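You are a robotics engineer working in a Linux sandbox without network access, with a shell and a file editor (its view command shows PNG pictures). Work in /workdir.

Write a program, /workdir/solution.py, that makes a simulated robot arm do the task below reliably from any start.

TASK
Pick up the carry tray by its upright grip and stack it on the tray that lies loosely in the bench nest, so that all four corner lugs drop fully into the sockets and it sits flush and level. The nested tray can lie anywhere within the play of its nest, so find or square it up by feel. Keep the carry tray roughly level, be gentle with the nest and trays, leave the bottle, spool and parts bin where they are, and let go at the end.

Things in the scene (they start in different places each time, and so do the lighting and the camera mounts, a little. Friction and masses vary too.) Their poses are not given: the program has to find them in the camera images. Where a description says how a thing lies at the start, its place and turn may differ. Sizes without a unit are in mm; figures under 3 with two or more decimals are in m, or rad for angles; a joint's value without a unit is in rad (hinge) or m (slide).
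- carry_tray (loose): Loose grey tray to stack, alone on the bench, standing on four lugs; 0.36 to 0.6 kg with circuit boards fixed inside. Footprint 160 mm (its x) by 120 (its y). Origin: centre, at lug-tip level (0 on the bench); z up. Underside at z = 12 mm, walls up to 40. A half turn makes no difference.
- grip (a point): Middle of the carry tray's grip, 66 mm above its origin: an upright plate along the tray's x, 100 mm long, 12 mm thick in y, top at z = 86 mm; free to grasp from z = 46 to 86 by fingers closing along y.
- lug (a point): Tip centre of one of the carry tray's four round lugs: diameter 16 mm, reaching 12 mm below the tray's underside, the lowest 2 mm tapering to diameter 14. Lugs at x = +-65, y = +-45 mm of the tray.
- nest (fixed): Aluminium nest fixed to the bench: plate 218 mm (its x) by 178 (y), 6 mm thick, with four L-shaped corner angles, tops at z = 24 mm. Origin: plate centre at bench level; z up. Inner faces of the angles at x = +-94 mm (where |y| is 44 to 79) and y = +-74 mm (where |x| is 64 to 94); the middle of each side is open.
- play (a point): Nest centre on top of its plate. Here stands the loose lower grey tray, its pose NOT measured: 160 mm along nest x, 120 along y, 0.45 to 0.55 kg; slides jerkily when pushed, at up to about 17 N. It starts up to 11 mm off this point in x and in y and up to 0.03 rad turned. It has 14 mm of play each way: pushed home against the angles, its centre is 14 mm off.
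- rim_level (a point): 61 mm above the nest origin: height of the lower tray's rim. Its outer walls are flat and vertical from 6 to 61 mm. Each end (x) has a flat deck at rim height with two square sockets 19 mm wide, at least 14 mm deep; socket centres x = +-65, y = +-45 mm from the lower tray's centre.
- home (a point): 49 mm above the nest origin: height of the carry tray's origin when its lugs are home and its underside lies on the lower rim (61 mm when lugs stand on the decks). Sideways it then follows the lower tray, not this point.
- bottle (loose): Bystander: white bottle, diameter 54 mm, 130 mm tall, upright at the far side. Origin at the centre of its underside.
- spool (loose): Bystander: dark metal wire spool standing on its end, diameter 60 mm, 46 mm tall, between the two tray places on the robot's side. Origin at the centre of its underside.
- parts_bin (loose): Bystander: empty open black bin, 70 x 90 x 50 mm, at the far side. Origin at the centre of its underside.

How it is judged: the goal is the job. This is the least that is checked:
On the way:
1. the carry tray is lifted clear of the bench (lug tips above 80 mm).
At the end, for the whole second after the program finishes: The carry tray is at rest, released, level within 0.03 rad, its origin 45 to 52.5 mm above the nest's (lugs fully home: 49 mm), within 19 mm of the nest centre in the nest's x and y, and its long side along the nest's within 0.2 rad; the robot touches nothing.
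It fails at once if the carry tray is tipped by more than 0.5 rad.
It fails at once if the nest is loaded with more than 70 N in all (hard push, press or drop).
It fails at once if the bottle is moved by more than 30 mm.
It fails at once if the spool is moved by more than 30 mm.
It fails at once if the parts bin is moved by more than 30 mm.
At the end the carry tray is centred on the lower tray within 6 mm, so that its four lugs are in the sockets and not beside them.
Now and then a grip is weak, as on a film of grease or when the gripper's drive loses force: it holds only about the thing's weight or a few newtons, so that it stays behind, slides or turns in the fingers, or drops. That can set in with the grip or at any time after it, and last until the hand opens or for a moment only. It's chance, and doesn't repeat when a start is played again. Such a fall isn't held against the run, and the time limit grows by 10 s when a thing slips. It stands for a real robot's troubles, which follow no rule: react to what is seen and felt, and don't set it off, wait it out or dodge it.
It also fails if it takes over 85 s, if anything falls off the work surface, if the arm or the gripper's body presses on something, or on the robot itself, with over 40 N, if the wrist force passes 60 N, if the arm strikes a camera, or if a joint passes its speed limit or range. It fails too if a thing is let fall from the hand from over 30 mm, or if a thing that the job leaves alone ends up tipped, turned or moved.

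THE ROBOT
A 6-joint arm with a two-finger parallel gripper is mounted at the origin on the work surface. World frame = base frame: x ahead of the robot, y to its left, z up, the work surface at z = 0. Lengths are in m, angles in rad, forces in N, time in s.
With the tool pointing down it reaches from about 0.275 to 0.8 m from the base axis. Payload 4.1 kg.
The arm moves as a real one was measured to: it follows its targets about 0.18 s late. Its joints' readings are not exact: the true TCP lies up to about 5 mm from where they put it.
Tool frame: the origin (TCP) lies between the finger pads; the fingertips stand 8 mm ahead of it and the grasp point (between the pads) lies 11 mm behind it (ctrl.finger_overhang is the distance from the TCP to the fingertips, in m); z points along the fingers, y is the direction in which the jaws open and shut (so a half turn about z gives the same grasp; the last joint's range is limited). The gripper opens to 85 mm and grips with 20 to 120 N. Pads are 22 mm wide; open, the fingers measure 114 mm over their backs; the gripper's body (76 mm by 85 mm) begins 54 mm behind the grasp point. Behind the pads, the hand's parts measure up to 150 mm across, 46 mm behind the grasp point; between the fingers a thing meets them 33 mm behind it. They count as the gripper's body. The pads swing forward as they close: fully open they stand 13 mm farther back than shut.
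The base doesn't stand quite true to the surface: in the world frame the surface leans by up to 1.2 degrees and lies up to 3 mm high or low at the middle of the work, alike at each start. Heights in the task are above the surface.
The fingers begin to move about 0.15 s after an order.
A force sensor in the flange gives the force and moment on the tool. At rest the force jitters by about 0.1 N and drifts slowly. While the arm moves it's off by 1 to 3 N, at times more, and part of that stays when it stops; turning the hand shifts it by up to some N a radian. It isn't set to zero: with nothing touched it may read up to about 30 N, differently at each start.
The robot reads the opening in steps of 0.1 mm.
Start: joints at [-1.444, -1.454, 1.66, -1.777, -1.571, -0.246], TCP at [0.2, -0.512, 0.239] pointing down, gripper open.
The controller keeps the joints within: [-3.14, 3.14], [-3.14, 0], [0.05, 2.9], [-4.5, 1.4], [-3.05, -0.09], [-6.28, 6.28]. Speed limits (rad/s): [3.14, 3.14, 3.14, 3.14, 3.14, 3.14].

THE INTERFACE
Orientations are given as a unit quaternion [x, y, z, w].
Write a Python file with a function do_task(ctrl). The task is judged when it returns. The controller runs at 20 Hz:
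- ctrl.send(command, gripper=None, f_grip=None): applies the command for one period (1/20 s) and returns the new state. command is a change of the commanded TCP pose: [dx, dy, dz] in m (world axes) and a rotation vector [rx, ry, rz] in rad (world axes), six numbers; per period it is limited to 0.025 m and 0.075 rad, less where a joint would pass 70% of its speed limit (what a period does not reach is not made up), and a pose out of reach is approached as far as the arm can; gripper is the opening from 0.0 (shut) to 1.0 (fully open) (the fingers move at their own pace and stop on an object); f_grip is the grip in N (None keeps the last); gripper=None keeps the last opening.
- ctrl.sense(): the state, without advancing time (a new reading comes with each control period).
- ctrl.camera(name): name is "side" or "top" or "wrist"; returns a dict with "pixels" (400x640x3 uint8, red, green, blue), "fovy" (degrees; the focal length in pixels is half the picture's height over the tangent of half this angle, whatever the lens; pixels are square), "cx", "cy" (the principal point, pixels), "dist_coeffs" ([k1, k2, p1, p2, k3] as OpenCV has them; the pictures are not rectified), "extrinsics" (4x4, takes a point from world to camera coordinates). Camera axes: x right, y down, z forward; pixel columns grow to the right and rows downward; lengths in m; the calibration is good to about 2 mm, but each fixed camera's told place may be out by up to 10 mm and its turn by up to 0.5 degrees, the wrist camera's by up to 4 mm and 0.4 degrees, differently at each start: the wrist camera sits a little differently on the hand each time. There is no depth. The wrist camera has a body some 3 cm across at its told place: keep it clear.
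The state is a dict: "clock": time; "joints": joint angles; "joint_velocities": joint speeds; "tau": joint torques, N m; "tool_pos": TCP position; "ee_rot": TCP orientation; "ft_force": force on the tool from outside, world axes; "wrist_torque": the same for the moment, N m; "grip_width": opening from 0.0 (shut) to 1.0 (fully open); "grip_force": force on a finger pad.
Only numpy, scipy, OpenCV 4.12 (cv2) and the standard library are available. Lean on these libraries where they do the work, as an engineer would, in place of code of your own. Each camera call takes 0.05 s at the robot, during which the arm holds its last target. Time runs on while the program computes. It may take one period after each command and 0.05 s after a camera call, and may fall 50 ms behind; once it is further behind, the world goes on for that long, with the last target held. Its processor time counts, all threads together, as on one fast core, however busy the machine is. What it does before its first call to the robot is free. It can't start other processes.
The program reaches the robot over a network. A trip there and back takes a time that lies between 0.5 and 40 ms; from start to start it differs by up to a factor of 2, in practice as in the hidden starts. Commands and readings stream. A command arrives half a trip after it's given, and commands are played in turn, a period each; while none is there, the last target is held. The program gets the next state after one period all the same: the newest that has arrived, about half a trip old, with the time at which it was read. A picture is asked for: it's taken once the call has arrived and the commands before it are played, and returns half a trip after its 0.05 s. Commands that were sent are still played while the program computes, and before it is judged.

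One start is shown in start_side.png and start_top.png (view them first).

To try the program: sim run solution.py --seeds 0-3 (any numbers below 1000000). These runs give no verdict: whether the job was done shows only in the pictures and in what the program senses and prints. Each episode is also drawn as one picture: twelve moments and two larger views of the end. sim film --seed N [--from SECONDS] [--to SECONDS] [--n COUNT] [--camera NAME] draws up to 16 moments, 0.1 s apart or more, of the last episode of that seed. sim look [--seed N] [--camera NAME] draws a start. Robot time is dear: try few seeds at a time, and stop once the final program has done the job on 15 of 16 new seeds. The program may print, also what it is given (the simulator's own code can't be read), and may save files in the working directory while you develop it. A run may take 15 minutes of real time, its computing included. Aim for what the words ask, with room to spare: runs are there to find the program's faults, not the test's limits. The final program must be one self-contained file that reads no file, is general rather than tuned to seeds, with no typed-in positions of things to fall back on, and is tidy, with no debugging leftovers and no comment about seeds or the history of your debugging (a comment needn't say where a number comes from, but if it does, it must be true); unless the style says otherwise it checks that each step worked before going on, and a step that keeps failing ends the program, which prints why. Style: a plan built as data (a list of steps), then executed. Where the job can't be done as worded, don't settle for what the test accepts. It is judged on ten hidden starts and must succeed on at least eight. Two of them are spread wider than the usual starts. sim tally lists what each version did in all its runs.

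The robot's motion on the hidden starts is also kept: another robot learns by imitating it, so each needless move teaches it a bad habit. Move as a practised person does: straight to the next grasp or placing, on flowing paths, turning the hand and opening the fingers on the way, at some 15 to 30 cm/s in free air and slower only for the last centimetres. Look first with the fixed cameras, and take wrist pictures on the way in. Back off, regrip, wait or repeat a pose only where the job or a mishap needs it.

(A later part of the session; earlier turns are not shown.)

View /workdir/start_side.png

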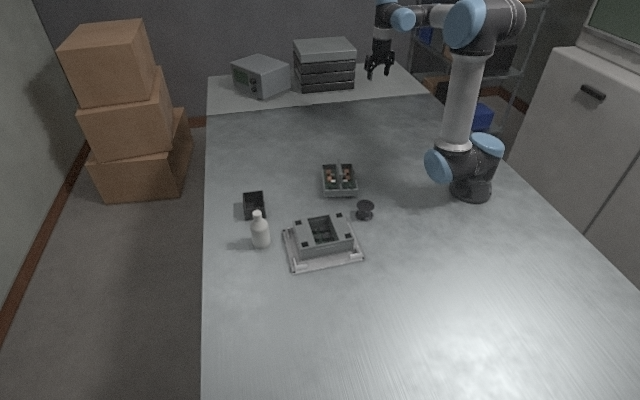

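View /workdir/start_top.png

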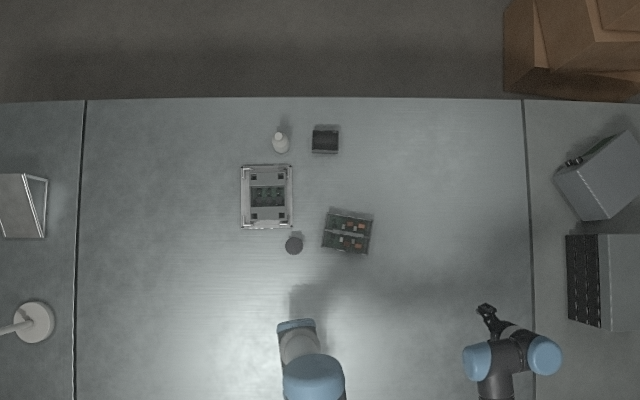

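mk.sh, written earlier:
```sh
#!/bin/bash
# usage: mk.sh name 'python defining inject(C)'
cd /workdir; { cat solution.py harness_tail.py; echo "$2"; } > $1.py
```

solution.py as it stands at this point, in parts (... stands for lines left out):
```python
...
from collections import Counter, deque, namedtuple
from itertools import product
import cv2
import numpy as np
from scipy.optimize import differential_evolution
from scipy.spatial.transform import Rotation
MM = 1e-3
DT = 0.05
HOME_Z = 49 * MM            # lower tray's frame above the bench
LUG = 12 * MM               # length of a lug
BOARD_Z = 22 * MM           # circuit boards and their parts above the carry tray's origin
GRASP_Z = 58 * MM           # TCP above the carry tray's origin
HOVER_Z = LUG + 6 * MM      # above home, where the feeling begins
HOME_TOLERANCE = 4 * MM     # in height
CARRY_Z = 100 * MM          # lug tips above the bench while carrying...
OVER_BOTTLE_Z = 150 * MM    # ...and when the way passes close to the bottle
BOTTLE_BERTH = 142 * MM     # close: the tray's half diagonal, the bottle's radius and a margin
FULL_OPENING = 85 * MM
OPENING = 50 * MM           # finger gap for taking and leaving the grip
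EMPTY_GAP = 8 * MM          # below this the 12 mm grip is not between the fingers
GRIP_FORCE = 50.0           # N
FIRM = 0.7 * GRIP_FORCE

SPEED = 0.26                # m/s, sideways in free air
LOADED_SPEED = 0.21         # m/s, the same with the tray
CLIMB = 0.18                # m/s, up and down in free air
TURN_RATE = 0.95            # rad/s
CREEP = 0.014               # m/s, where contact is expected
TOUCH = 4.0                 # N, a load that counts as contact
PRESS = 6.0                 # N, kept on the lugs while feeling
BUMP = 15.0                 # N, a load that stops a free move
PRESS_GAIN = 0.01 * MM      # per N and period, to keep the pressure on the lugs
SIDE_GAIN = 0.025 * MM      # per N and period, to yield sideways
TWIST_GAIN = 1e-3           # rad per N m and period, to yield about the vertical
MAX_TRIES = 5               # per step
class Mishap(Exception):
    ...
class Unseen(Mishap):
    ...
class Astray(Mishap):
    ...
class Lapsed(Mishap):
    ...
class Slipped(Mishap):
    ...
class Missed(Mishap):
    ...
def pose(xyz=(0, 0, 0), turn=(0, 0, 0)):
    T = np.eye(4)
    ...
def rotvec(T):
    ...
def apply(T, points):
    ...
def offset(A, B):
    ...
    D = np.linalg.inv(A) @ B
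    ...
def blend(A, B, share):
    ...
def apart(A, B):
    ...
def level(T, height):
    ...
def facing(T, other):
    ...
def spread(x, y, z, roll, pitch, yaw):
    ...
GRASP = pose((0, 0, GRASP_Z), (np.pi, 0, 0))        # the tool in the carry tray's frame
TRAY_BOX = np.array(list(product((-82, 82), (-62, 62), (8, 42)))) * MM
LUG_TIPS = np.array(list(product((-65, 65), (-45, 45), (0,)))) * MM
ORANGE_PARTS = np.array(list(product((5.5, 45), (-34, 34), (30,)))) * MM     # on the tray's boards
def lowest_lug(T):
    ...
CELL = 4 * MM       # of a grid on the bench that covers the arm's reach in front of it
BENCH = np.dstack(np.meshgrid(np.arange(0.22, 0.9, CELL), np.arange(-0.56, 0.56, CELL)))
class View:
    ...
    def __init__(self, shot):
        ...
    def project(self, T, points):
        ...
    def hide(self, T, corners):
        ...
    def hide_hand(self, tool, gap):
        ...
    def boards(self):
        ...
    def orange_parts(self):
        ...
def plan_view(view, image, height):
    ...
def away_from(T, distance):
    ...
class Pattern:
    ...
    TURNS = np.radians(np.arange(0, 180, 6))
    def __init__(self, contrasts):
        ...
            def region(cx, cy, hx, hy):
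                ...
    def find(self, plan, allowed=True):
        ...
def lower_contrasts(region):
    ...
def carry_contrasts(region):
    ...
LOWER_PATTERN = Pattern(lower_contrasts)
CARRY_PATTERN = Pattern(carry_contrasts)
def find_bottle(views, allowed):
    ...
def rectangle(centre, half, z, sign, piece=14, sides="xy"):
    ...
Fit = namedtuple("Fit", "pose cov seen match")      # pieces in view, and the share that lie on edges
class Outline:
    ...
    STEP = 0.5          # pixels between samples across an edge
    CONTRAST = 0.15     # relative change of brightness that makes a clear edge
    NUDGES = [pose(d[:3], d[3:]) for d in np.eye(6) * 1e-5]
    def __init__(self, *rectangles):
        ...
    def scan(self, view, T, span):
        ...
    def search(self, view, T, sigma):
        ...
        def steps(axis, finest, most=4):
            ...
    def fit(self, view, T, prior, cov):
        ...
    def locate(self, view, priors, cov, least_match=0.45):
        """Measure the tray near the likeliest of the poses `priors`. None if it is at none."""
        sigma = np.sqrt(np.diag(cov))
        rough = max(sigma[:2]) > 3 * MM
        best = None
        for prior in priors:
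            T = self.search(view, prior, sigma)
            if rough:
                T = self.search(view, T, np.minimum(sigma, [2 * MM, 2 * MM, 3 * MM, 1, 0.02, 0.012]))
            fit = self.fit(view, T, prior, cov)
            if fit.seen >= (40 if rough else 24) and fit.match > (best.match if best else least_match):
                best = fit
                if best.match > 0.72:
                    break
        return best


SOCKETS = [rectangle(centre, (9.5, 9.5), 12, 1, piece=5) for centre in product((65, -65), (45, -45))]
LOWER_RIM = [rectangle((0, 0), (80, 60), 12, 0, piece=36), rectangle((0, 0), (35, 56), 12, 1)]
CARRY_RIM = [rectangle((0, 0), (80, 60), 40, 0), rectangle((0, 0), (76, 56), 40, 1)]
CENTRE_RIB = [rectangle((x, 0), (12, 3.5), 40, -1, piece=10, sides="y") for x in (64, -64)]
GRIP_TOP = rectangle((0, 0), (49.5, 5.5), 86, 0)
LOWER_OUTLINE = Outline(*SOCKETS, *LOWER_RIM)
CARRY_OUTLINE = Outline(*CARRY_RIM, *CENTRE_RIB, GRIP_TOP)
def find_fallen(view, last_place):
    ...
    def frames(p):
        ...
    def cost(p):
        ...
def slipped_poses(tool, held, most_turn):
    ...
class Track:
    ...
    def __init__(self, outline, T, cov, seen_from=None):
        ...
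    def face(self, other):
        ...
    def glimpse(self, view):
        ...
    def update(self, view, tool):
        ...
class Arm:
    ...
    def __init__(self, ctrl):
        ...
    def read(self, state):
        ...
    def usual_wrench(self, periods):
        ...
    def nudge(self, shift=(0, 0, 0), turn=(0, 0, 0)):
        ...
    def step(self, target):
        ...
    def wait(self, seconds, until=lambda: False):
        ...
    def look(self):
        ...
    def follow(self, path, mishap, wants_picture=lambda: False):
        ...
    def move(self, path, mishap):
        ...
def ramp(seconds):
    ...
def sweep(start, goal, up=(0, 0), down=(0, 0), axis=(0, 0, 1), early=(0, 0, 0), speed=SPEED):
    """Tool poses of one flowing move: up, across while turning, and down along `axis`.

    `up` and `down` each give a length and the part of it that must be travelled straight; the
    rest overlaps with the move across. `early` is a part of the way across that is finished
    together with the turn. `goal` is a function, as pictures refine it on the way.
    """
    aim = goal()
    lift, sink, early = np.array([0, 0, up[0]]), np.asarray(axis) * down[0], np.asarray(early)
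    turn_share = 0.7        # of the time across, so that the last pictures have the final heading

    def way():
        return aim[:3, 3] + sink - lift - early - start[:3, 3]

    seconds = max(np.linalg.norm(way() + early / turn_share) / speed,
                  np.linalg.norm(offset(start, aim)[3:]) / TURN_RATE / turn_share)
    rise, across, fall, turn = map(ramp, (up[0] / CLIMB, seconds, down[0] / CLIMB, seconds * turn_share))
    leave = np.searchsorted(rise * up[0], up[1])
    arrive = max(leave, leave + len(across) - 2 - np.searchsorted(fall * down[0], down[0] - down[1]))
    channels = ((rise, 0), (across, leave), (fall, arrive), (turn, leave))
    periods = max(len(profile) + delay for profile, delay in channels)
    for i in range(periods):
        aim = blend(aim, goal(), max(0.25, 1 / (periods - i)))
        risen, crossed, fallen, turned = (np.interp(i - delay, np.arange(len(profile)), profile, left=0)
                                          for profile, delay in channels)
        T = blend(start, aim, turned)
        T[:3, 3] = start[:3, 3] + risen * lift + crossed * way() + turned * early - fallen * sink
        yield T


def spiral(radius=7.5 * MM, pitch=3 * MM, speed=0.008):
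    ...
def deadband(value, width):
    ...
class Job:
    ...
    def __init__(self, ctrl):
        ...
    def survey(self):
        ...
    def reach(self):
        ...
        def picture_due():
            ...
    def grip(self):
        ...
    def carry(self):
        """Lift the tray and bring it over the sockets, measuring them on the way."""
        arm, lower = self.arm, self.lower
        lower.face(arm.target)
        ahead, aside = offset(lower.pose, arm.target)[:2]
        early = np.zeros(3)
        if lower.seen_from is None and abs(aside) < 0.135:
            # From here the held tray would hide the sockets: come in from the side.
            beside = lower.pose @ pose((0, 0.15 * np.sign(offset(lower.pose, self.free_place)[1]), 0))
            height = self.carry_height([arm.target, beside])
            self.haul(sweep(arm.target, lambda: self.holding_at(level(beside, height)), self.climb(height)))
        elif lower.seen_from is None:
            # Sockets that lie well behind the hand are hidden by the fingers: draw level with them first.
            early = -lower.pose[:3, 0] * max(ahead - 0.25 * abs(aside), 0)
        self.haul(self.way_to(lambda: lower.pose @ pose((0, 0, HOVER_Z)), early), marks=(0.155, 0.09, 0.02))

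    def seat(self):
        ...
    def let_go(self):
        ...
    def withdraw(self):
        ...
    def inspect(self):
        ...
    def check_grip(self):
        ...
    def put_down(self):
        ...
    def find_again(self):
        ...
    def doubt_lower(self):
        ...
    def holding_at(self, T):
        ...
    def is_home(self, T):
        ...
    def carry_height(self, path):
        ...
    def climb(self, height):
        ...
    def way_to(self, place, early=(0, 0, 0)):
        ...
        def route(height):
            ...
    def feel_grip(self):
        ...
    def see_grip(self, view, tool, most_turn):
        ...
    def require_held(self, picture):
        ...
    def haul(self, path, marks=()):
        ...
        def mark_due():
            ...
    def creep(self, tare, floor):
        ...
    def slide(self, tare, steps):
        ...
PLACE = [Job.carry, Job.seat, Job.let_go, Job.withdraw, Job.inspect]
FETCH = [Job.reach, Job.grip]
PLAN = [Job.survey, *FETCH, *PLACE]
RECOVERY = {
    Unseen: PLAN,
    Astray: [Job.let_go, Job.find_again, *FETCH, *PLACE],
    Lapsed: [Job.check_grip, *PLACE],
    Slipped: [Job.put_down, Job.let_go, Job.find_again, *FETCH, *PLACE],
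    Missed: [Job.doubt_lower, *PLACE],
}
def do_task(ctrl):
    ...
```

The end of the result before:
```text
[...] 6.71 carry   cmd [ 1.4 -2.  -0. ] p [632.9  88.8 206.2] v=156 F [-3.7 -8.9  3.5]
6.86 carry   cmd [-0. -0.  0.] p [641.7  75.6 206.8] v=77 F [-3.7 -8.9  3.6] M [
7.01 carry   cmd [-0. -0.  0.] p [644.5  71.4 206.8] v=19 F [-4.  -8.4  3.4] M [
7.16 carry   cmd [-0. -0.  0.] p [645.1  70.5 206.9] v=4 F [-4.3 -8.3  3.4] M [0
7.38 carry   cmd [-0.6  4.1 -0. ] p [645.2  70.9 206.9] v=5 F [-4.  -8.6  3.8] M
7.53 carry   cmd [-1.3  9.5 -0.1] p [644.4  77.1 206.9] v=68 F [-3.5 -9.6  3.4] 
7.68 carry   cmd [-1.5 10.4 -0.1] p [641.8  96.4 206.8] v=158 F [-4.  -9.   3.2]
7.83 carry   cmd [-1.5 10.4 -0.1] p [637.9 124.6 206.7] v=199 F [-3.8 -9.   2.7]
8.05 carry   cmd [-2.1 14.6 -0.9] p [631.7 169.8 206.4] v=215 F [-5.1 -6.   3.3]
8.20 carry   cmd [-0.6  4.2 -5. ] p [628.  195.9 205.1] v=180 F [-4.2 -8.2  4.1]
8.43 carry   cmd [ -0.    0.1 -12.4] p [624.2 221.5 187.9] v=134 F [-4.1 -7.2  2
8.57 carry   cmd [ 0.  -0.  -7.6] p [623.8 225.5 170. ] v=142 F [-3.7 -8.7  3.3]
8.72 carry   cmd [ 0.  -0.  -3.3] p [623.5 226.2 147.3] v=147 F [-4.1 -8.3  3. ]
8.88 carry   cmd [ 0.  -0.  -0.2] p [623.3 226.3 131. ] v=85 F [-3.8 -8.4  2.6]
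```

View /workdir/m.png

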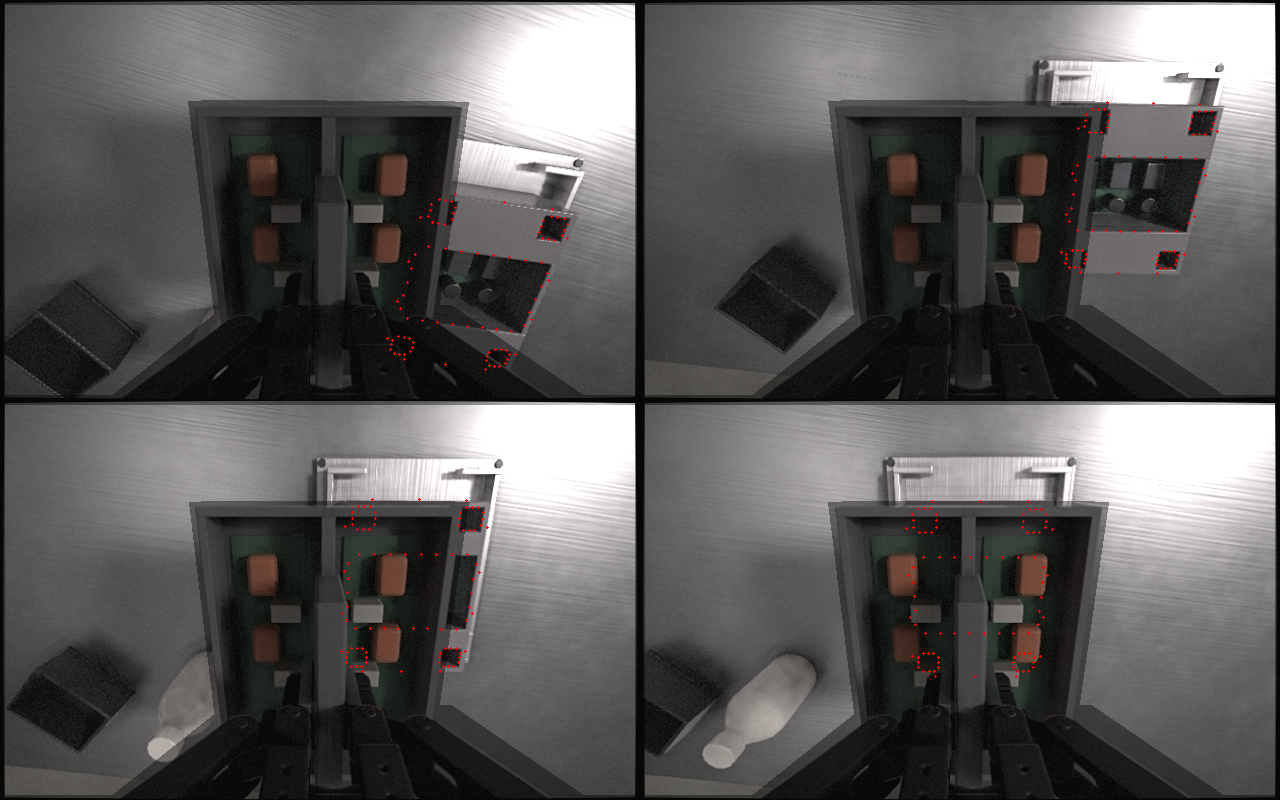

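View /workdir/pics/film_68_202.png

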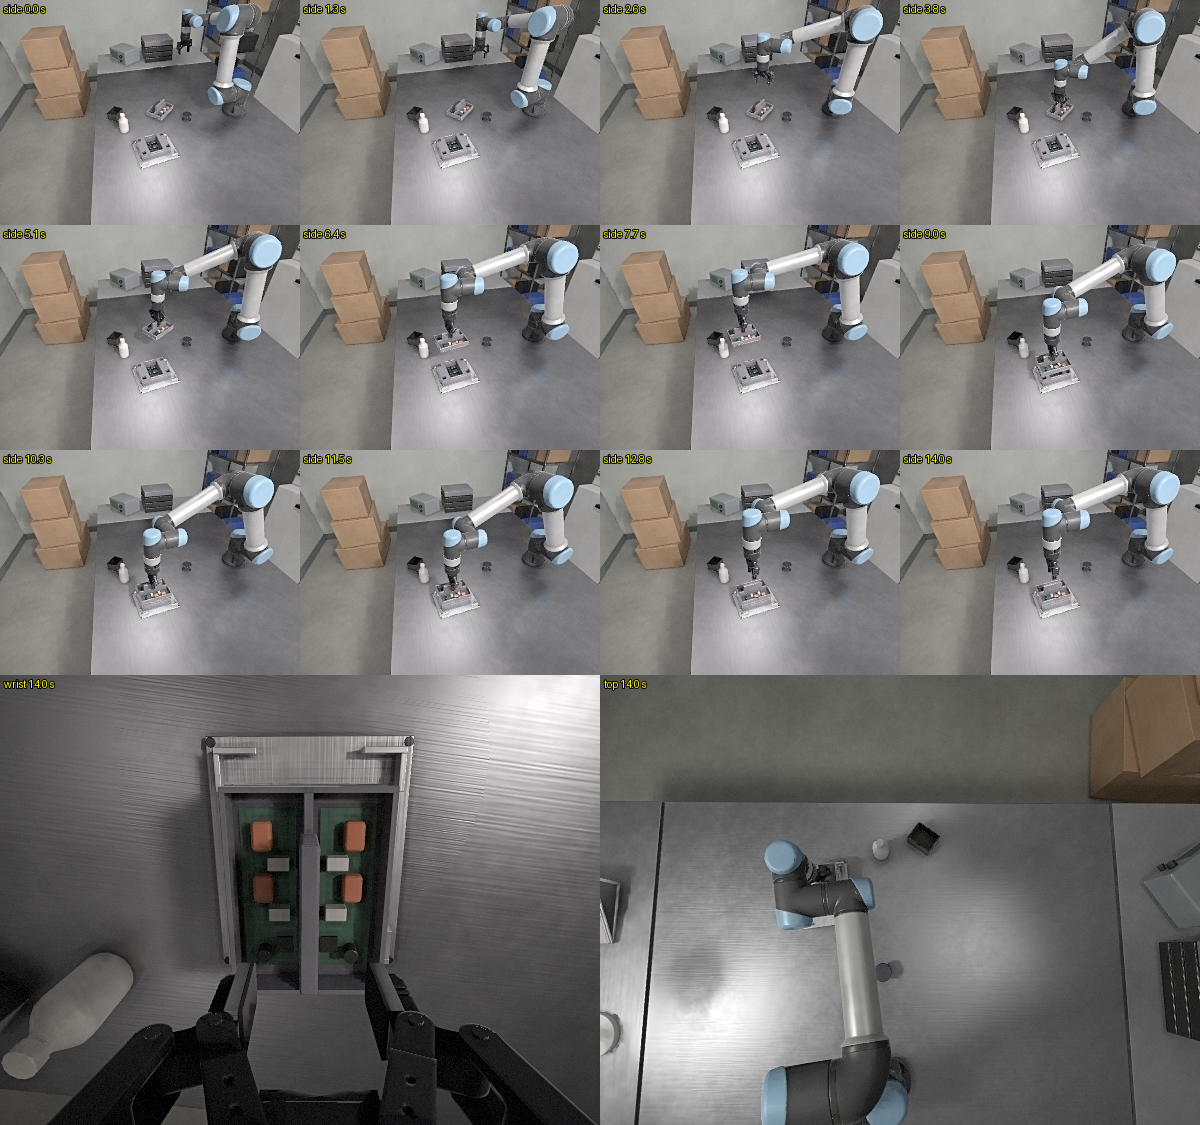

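```bash
cd /workdir && ls data | wc -l; cat > t21.py <<'E'
import pickle,glob
from solution import *
np.set_printoptions(precision=0,suppress=True,linewidth=200)
for f in sorted(glob.glob('data/r*.pkl')):
    d=pickle.load(open(f,'rb'))
    lo=[r[4][0] for r in d['fits'] if r[1]];tr=[r[4][0] for r in d['fits'] if not r[1]]
    if lo and tr:
        s=lambda T:np.r_[T[:2,3]*1e3,np.degrees(np.arctan2(T[1,0],T[0,0]))]
        print(f[5:10],s(tr[0]),s(lo[-1]))
E
python3 t21.py
cat > t22.py <<'E'
import pickle,glob
from solution import *
np.set_printoptions(precision=2,suppress=True,linewidth=200)
rng=np.random.default_rng(0);U=np.array([1e3,1e3,1e3,57.3,57.3,57.3]);O=LOWER_OUTLINE;R=[]
cov=spread(11,11,4,.7,.7,1.5);sg=np.sqrt(np.diag(cov))
for f in sorted(glob.glob("data/r*.pkl")):
    d=pickle.load(open(f,'rb'))
    for i,low,prior,c,res in d['fits']:
        T=res[0];p,n,r,s=d['pics'][i]
        if not low: lastT=T;continue
        if len(res)<4 or res[-1]<.45 or res[2]<40: continue
        v=View(r);tool=v.camera@d['mount'];v.hide_hand(tool,s['grip_width']*.085);v.hide(lastT,TRAY_BOX)
        if apart(tool,T)<.1: continue
        g=O.locate(v,[T],spread(3,3,4,.7,.7,1))
        if not g: continue
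        T=g.pose;free=v.free.copy()
        for k in range(40):
            v.free=free.copy();v.hide(T,np.array([(-.2,-.1,.012),(-.2,.1,.012),(rng.uniform(-.06,.03),.1,.012),(rng.uniform(-.06,.03),-.1,.012)]))
            if k%2: sy=np.sign(offset(T,tool)[1]);y=rng.uniform(0,.06)*sy;v.hide(T,np.array([(-.2,y,.012),(.2,y,.012),(.2,sy*.2,.012),(-.2,sy*.2,.012)]))
            e=rng.uniform(-1,1,6)*np.array([22,22,8,1.2,1.2,3])/U;P=T@pose(e[:3],e[3:])
            Q=O.search(v,P,sg);Q=O.search(v,Q,np.minimum(sg,[2*MM,2*MM,3*MM,1,.02,.012]));fit=O.fit(v,Q,P,cov)
            R.append(np.r_[fit.seen,fit.match,offset(T,fit.pose)*U])
R=np.array(R);np.save('/tmp/R.npy',R);E=np.hypot(R[:,2],R[:,3])
for a,b in((15,20),(20,24),(24,28),(28,32),(32,36),(36,40),(40,70)):
  for lm in(.45,.55,.6):
    m=(R[:,0]>=a)&(R[:,0]<b);k=m&(R[:,1]>lm)
    print(a,b,lm,m.sum(),'accepted',k.sum(),'>6mm',(E[k]>6).sum(),'>2.5mm',(E[k]>2.5).sum(),'rms',np.sqrt((R[k,2:]**2).mean(0)))
E
python3 t22.py
```

```text
38
r0370 [ 623. -105. -154.] [559. 320. 163.]
r2131 [588. 157. -87.] [ 634. -250.   -9.]
r3171 [ 517.   91. -145.] [ 642. -279. -177.]
r3475 [ 547. -224.    9.] [643. 190. -19.]
r4033 [579. 221.  12.] [ 668. -245.    9.]
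r4540 [ 508.  -88. -137.] [ 624.  223. -173.]
r4567 [ 578. -211.  -51.] [562. 200.  -7.]
r5030 [ 591. -186.  -46.] [434. 276. -18.]
r6138 [ 587.  147. -148.] [ 625. -193. -162.]
r7396 [ 591.  291. -112.] [ 563. -105.  180.]
r7684 [587. 179.  12.] [ 488. -129.  -12.]
r7775 [477. 178. -67.] [ 601. -178.   -0.]
r8078 [ 502. -282.  -42.] [650. 141. -14.]
r8695 [ 520.  -89. -126.] [651. 236. 163.]
r9519 [ 526. -251. -158.] [ 534.  227. -170.]
r9856 [ 660. -243. -120.] [599. 223. 165.]
15 20 0.45 50 accepted 38 >6mm 7 >2.5mm 26 rms [8.61 4.29 3.98 0.89 0.61 0.62]
15 20 0.55 50 accepted 34 >6mm 4 >2.5mm 22 rms [1.01 3.68 3.62 0.91 0.57 0.59]
15 20 0.6 50 accepted 32 >6mm 4 >2.5mm 20 rms [1.02 3.63 3.65 0.89 0.53 0.59]
20 24 0.45 121 accepted 114 >6mm 8 >2.5mm 37 rms [2.2  4.18 2.48 0.86 0.59 0.37]
20 24 0.55 121 accepted 108 >6mm 2 >2.5mm 31 rms [0.66 2.46 2.37 0.87 0.58 0.35]
20 24 0.6 121 accepted 105 >6mm 1 >2.5mm 30 rms [0.67 2.17 2.38 0.88 0.58 0.35]
24 28 0.45 141 accepted 135 >6mm 6 >2.5mm 23 rms [3.22 4.04 2.49 0.77 0.54 0.34]
24 28 0.55 141 accepted 131 >6mm 2 >2.5mm 19 rms [0.51 1.9  2.42 0.77 0.54 0.33]
24 28 0.6 141 accepted 130 >6mm 2 >2.5mm 19 rms [0.51 1.91 2.43 0.78 0.54 0.32]
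28 32 0.45 174 accepted 164 >6mm 3 >2.5mm 13 rms [2.06 1.35 1.7  0.62 0.53 0.23]
28 32 0.55 174 accepted 161 >6mm 1 >2.5mm 10 rms [0.3  1.23 1.54 0.62 0.54 0.23]
28 32 0.6 174 accepted 160 >6mm 1 >2.5mm 10 rms [0.3  1.24 1.55 0.62 0.53 0.23]
32 36 0.45 89 accepted 78 >6mm 0 >2.5mm 2 rms [0.23 1.   1.19 0.62 0.47 0.17]
32 36 0.55 89 accepted 78 >6mm 0 >2.5mm 2 rms [0.23 1.   1.19 0.62 0.47 0.17]
32 36 0.6 89 accepted 78 >6mm 0 >2.5mm 2 rms [0.23 1.   1.19 0.62 0.47 0.17]
36 40 0.45 109 accepted 96 >6mm 4 >2.5mm 5 rms [0.18 1.77 0.84 0.45 0.5  0.16]
36 40 0.55 109 accepted 93 >6mm 1 >2.5mm 2 rms [0.17 1.08 0.84 0.36 0.48 0.14]
36 40 0.6 109 accepted 92 >6mm 0 >2.5mm 1 rms [0.16 0.67 0.83 0.36 0.47 0.13]
40 70 0.45 112 accepted 83 >6mm 3 >2.5mm 3 rms [0.7  3.16 0.96 0.37 0.37 0.13]
40 70 0.55 112 accepted 81 >6mm 1 >2.5mm 1 rms [0.13 1.56 0.87 0.35 0.36 0.11]
40 70 0.6 112 accepted 81 >6mm 1 >2.5mm 1 rms [0.13 1.56 0.87 0.35 0.36 0.11]
```

```bash
cd /workdir && cat > t23.py <<'E'
import pickle,glob,sys
src=open('solution.py').read()
def variant(*subs):
    s=src
    for a,b in subs:
        assert a in s,a
        s=s.replace(a,b)
    g={};exec(s,g);return g
import numpy as np,cv2
np.set_printoptions(precision=2,suppress=True,linewidth=200)
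d=pickle.load(open('data/r4540.pkl','rb'))
def run(name,g,mark=.155):
    pose,MM=g['pose'],1e-3
    i,_,_,_,res=[r for r in d['fits'] if not r[1] and d['pics'][r[0]][0]=='carry'][0]
    p,n,r,s=d['pics'][i];v=g['View'](r);tool=v.camera@d['mount'];v.hide_hand(tool,.0114);v.hide(res[0],g['TRAY_BOX']);free=cv2.erode(v.free,np.ones((3,3)))
    rng=np.random.default_rng(1);out=[]
    for k in range(400):
        sg=rng.choice([-1,1]);ty=sg*rng.uniform(.08,.29);ny=ty-sg*rng.uniform(.31,.47)
        if abs(ny)>.33 or abs(ny)<.08: continue
        tray=pose((rng.uniform(.47,.66),ty,0),(0,0,rng.uniform(-np.pi,np.pi)));tray=g['facing'](tray,pose(turn=(0,0,np.radians(-78))))
        low=pose((rng.uniform(.43,.67),ny,.049),(0,0,rng.uniform(-.4,.4)))
        J=g['Job'].__new__(g['Job']);J.arm=type('A',(),{})();J.arm.target=tray@g['GRASP'];J.held=np.linalg.inv(g['GRASP']);J.bottle=pose((2,0,0));J.free_place=tray
        J.lower=g['Track'](None,low,np.eye(6));paths=[];J.haul=lambda p,marks=():paths.append(list(p))
        J.carry();P=paths[0]
        if len(paths)>1: out.append((-1,0,0,0));continue
        low=J.lower.pose
        k=next(i for i,T in enumerate(P) if g['apart'](T,low)<mark)+1
        cam=P[k];uv=v.project(tool@np.linalg.inv(cam)@low,g['LOWER_OUTLINE'].points)
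        seen=(cv2.remap(free,np.float32(uv),None,cv2.INTER_NEAREST).min(1)>0).sum()
        L=np.linalg.norm(np.diff([T[:2,3] for T in P],axis=0),axis=1).sum()/g['apart'](P[0],P[-1])
        out.append((seen,len(P)*.05,L,np.linalg.norm(g['offset'](cam,P[-1])[3:])))
    o=np.array(out);m=o[:,0]>=0
    print(name,len(o),'sidestep',(~m).sum(),'<40',(o[m,0]<40).sum(),'<32',(o[m,0]<32).sum(),'<26',(o[m,0]<26).sum(),'time',o[m,1].mean().round(2),o[m,1].max(),'length',np.percentile(o[m,2],[50,90,100]),'turn left',np.percentile(o[m,3],[50,90,100]))
run('now',variant())
run('mark165',variant(),.165)
run('early.1',variant(("0.25 * abs(aside)","0.1 * abs(aside)")))
run('share.6',variant(("turn_share = 0.7 ","turn_share = 0.6 ")))
run('share.6 e.15',variant(("turn_share = 0.7 ","turn_share = 0.6 "),("0.25 * abs(aside)","0.15 * abs(aside)")))
run('share.6 e.15 165',variant(("turn_share = 0.7 ","turn_share = 0.6 "),("0.25 * abs(aside)","0.15 * abs(aside)")),.165)
E
python3 t23.py
```

```text
now 362 sidestep 0 <40 17 <32 9 <26 4 time 3.03 3.75 length [1.   1.01 1.04] turn left [0.05 0.18 0.37]
mark165 362 sidestep 0 <40 28 <32 10 <26 4 time 3.03 3.75 length [1.   1.01 1.04] turn left [0.07 0.23 0.42]
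early.1 362 sidestep 0 <40 14 <32 7 <26 4 time 3.05 3.85 length [1.   1.02 1.05] turn left [0.05 0.18 0.37]
share.6 362 sidestep 0 <40 9 <32 4 <26 0 time 3.12 3.95 length [1.   1.01 1.05] turn left [0.   0.06 0.23]
share.6 e.15 362 sidestep 0 <40 7 <32 2 <26 0 time 3.13 4.05 length [1.   1.02 1.07] turn left [0.   0.06 0.23]
share.6 e.15 165 362 sidestep 0 <40 13 <32 5 <26 0 time 3.13 4.05 length [1.   1.02 1.07] turn left [0.01 0.1  0.33]
```

```bash
cd /workdir && cp solution.py v28.py && python3 - <<'E'
s=open('solution.py').read()
for a,b in (("turn_share = 0.7 ","turn_share = 0.6 "),("0.25 * abs(aside)","0.15 * abs(aside)"),("TURN_RATE = 0.95 ","TURN_RATE = 1.05 "),
("""            if fit.seen >= (40 if rough else 24) and fit.match > (best.match if best else least_match):
""","""            # A wide search can meet edges by chance, so more pieces must agree.
            enough = fit.seen >= 24 and (not rough or fit.seen * fit.match > 18)
            if enough and fit.match > (best.match if best else least_match):
""")):
    assert a in s; s=s.replace(a,b)
open('solution.py','w').write(s)
E
./mk.sh dev "" && sim run dev.py --seeds 202 2>&1
```

```text
seed 202: ran (12.05 s, 0.26 s of it while the program computed)
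  peaks (forces smoothed over 0.04 s; joint_speed as a share of its limit): {'wrist_N': 5.65, 'joint_speed': 0.48}
  printed:
    The carry tray is stacked.
    data/r4540.pkl reach@0.5 grip@3.5 carry@4.0 seat@6.9 let_go@8.9 withdraw@9.2
    seat: lateral before contact 0.7, max lateral 1.9, max z 8.4, first contact 0.2 mm above the end top z 158
    2.58 reach tray  [ 508.    -87.7     1.06    0.37   -0.01 -136.65] 100 0.81 d=89
    3.05 reach tray  [ 506.9   -88.64    1.2     0.55   -0.02 -136.67] 100 0.77 d=5
    4.47 carry held  [0.27 2.77 0.49 0.09 0.04 0.14] 51 0.78 d=3
    5.84 carry held  [0.27 2.8  0.55 0.05 0.22 0.03] 51 0.79 d=3
    5.84 carry lower [ 623.97  222.92   47.37    0.44   -0.13 -172.75] 51 0.74 d=140
    6.21 carry held  [ 0.42  2.73  0.41  0.02 -0.01  0.11] 51 0.78 d=3
    6.21 carry lower [ 623.12  222.07   47.31    0.37   -0.19 -172.58] 38 0.68 d=77
    6.68 carry held  [0.22 2.77 0.5  0.04 0.15 0.09] 51 0.82 d=3
    6.68 carry lower [ 623.12  222.07   47.31    0.37   -0.19 -172.58] 0 0.00 d=7
    8.90 seat held  [-0.16  2.95  0.57  0.12  0.51  0.05] 51 0.83 d=3
    10.38 inspect tray  [ 623.07  222.29   46.48    0.85   -0.26 -172.69] 80 0.78 d=4
seed 202 drawn, picture: /workdir/pics/film_70_202.png
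1 run
```

```bash
cd /workdir && md5sum solution.py; sim run solution.py --seeds 300-305 2>&1 | grep -v drawn
```

```text
ec1e371275d4b4594cef59b560d8ca2f  solution.py
seed 300: ran (12.97 s, 0.22 s of it while the program computed)
  peaks (forces smoothed over 0.04 s; joint_speed as a share of its limit): {'wrist_N': 8.83, 'joint_speed': 0.18}
  printed:
    The carry tray is stacked.
seed 301: ran (14.82 s, 0.31 s of it while the program computed)
  peaks (forces smoothed over 0.04 s; joint_speed as a share of its limit): {'wrist_N': 6.12, 'joint_speed': 0.45}
  printed:
    The carry tray is stacked.
seed 302: ran (12.07 s, 0.23 s of it while the program computed)
  peaks (forces smoothed over 0.04 s; joint_speed as a share of its limit): {'wrist_N': 5.9, 'joint_speed': 0.35}
  printed:
    The carry tray is stacked.
seed 303: ran (12.91 s, 0.22 s of it while the program computed)
  peaks (forces smoothed over 0.04 s; joint_speed as a share of its limit): {'wrist_N': 5.54, 'joint_speed': 0.21}
  printed:
    The carry tray is stacked.
seed 304: ran (11.82 s, 0.18 s of it while the program computed)
  peaks (forces smoothed over 0.04 s; joint_speed as a share of its limit): {'wrist_N': 6.09, 'joint_speed': 0.46}
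  printed:
    The carry tray is stacked.
seed 305: ran (14.07 s, 0.27 s of it while the program computed)
  peaks (forces smoothed over 0.04 s; joint_speed as a share of its limit): {'wrist_N': 6.3, 'joint_speed': 0.32}
  printed:
    The carry tray is stacked.
6 run
```

```bash
cd /workdir && sim run solution.py --seeds 306-310 2>&1 | grep -v drawn
```

```text
seed 306: ran (14.2 s, 0.22 s of it while the program computed)
  peaks (forces smoothed over 0.04 s; joint_speed as a share of its limit): {'wrist_N': 5.12, 'joint_speed': 0.28}
  printed:
    The carry tray is stacked.
seed 307: ran (11.62 s, 0.17 s of it while the program computed)
  peaks (forces smoothed over 0.04 s; joint_speed as a share of its limit): {'wrist_N': 6.41, 'joint_speed': 0.46}
  printed:
    The carry tray is stacked.
seed 308: ran (13.98 s, 0.37 s of it while the program computed)
  peaks (forces smoothed over 0.04 s; joint_speed as a share of its limit): {'wrist_N': 5.49, 'joint_speed': 0.3}
  printed:
    The carry tray is stacked.
seed 309: ran (12.02 s, 0.3 s of it while the program computed)
  peaks (forces smoothed over 0.04 s; joint_speed as a share of its limit): {'wrist_N': 6.59, 'joint_speed': 0.22}
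  printed:
    The carry tray is stacked.
seed 310: ran (11.76 s, 0.21 s of it while the program computed)
  peaks (forces smoothed over 0.04 s; joint_speed as a share of its limit): {'wrist_N': 5.33, 'joint_speed': 0.45}
  printed:
    The carry tray is stacked.
5 run
```

```bash
cd /workdir && sim run solution.py --seeds 311-315 2>&1 | grep -v drawn; sim tally solution.py | tail -8; python3 - <<'E'
import cv2,glob,numpy as np
w=[];s=[]
for k in range(300,316):
    im=cv2.imread(sorted(glob.glob(f'pics/film_*_{k}.png'))[-1])
    a=im[700:1020,150:470].copy();cv2.putText(a,str(k),(5,20),0,.7,(0,255,255),2);w.append(a)
    b=cv2.resize(im[510:650,990:1140],(320,300),interpolation=cv2.INTER_CUBIC);cv2.putText(b,str(k),(5,20),0,.7,(0,255,255),2);s.append(b)
g=lambda w:np.vstack([np.hstack(w[i:i+4]) for i in range(0,16,4)])
cv2.imwrite('mT.png',g(w));cv2.imwrite('mS.png',g(s))
E
```

```text
seed 311: ran (12.37 s, 0.23 s of it while the program computed)
  peaks (forces smoothed over 0.04 s; joint_speed as a share of its limit): {'wrist_N': 6.64, 'joint_speed': 0.19}
  printed:
    The carry tray is stacked.
seed 312: ran (15.27 s, 0.24 s of it while the program computed)
  peaks (forces smoothed over 0.04 s; joint_speed as a share of its limit): {'wrist_N': 7.0, 'joint_speed': 0.45}
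  printed:
    carry: the carry tray has moved in the fingers
    put_down: the carry tray has left the fingers
    The carry tray is stacked.
seed 313: ran (12.57 s, 0.23 s of it while the program computed)
  peaks (forces smoothed over 0.04 s; joint_speed as a share of its limit): {'wrist_N': 6.92, 'joint_speed': 0.47}
  printed:
    The carry tray is stacked.
seed 314: ran (19.83 s, 1.07 s of it while the program computed)
  peaks (forces smoothed over 0.04 s; joint_speed as a share of its limit): {'wrist_N': 13.3, 'joint_speed': 0.44}
  printed:
    carry: the grip fell to 27 N
    check_grip: the carry tray has left the fingers
    The carry tray is stacked.
seed 315: ran (13.0 s, 0.28 s of it while the program computed)
  peaks (forces smoothed over 0.04 s; joint_speed as a share of its limit): {'wrist_N': 5.84, 'joint_speed': 0.47}
  printed:
    The carry tray is stacked.
5 run
version 24, dev.py: 4 runs, on seeds 9,11,106,112; peak wrist force 6 N, highest fall 0 mm, largest shift of a thing to be left alone 0 mm
version 25, dev.py: 2 runs, on seeds 5,112; peak wrist force 22 N, highest fall 0 mm, largest shift of a thing to be left alone 0 mm
version 26, fa.py: 1 runs, on seeds 20; peak wrist force 10 N, highest fall 0 mm, largest shift of a thing to be left alone 0 mm
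version 27, fb.py: 1 runs, on seeds 21; peak wrist force 6 N, highest fall 30 mm, largest shift of a thing to be left alone 0 mm
version 28, solution.py: 4 runs, on seeds 200-203; peak wrist force 6 N, highest fall 0 mm, largest shift of a thing to be left alone 0 mm
version 29, dev.py: 1 runs, on seeds 202; peak wrist force 6 N, highest fall 0 mm, largest shift of a thing to be left alone 0 mm
version 30, dev.py: 1 runs, on seeds 202; peak wrist force 6 N, highest fall 0 mm, largest shift of a thing to be left alone 0 mm
version 31, solution.py as it stands: 16 runs, on seeds 300-315; peak wrist force 13 N, highest fall 44 mm, largest shift of a thing to be left alone 1 mm
```

View /workdir/mT.png

View /workdir/mS.png

```bash
cd /workdir && sim film --seed 314 --from 4 --to 13 --n 16 --camera side; sim film --seed 312 --from 3.5 --to 9 --n 12 --camera wrist
```

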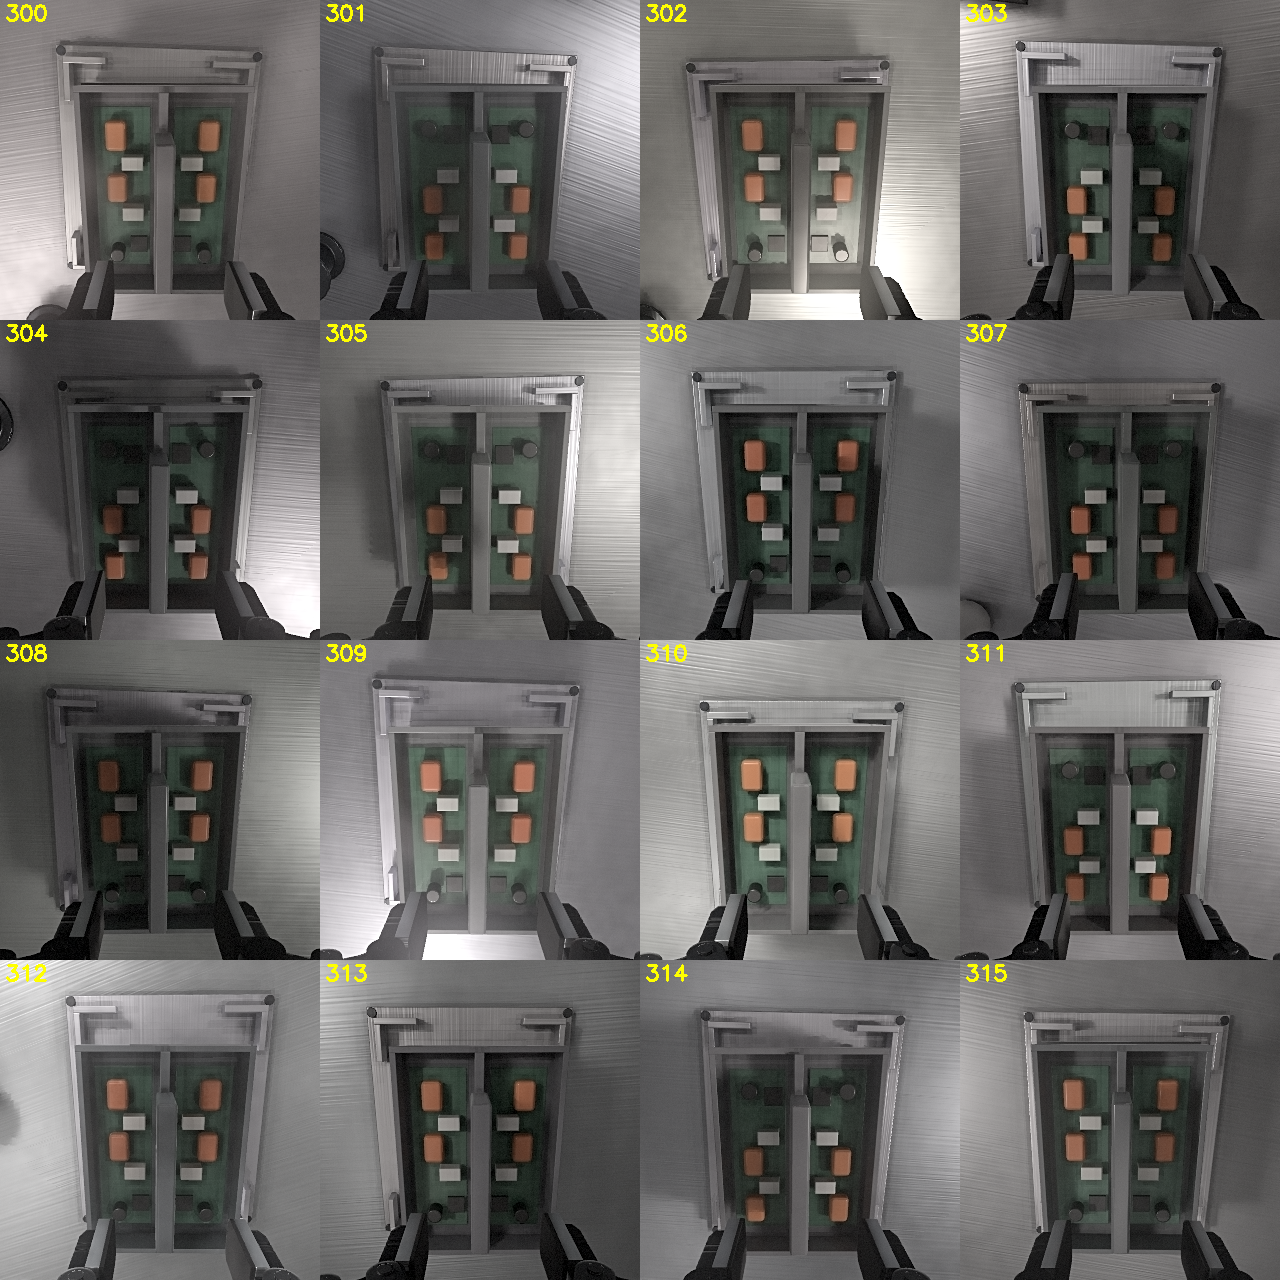

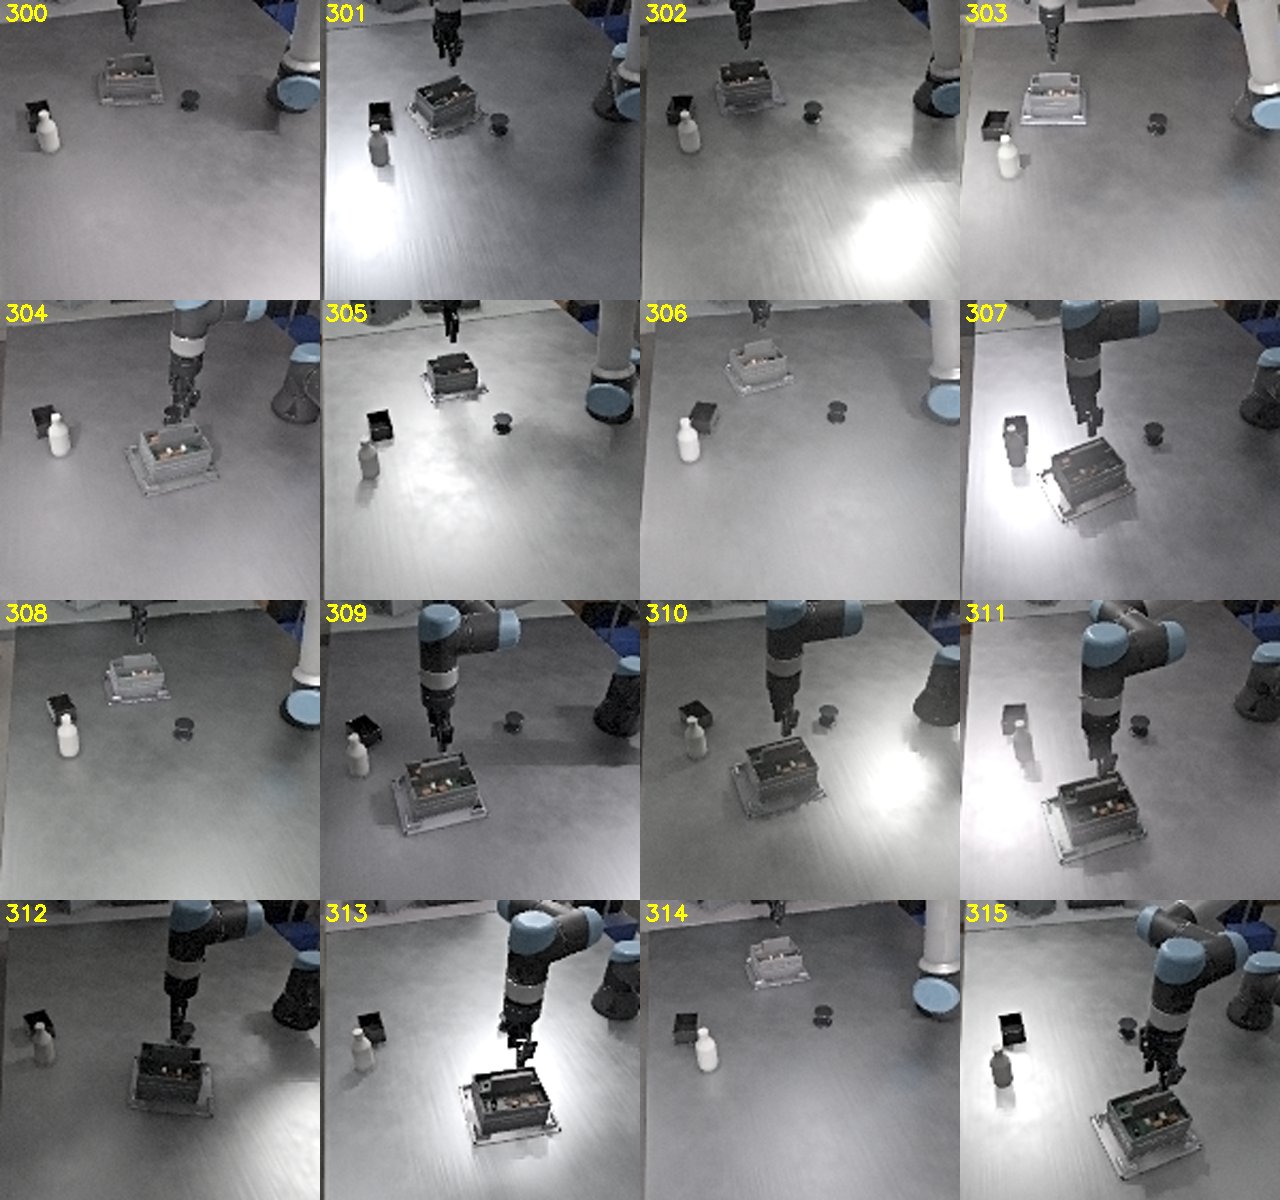

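```text
picture: /workdir/pics/part_2_314.png
picture: /workdir/pics/part_3_312.png
```

View /workdir/pics/part_2_314.png

View /workdir/pics/part_3_312.png

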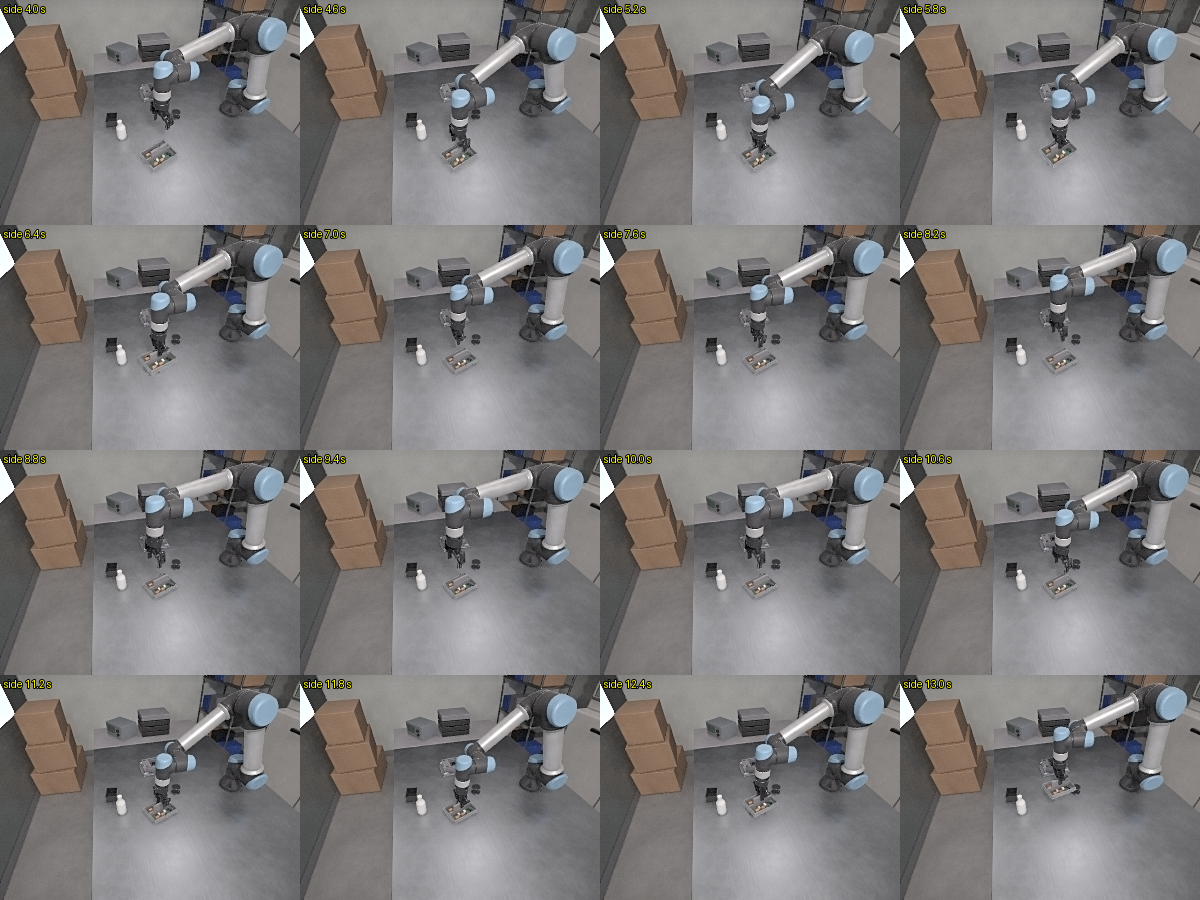

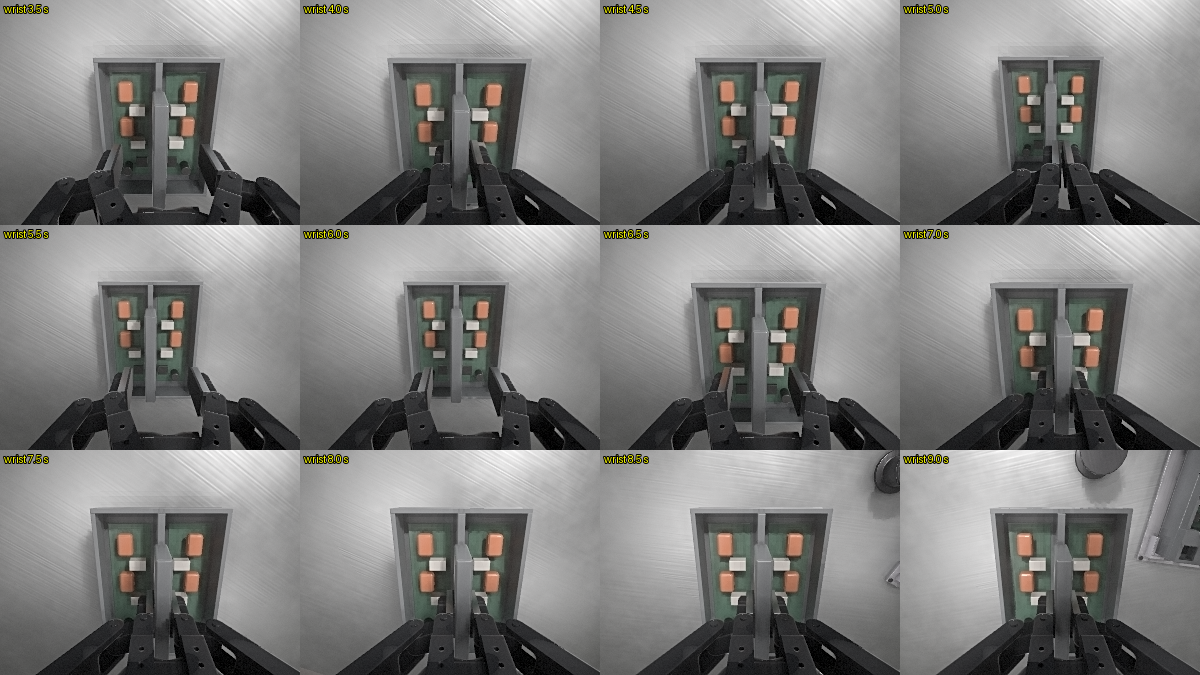

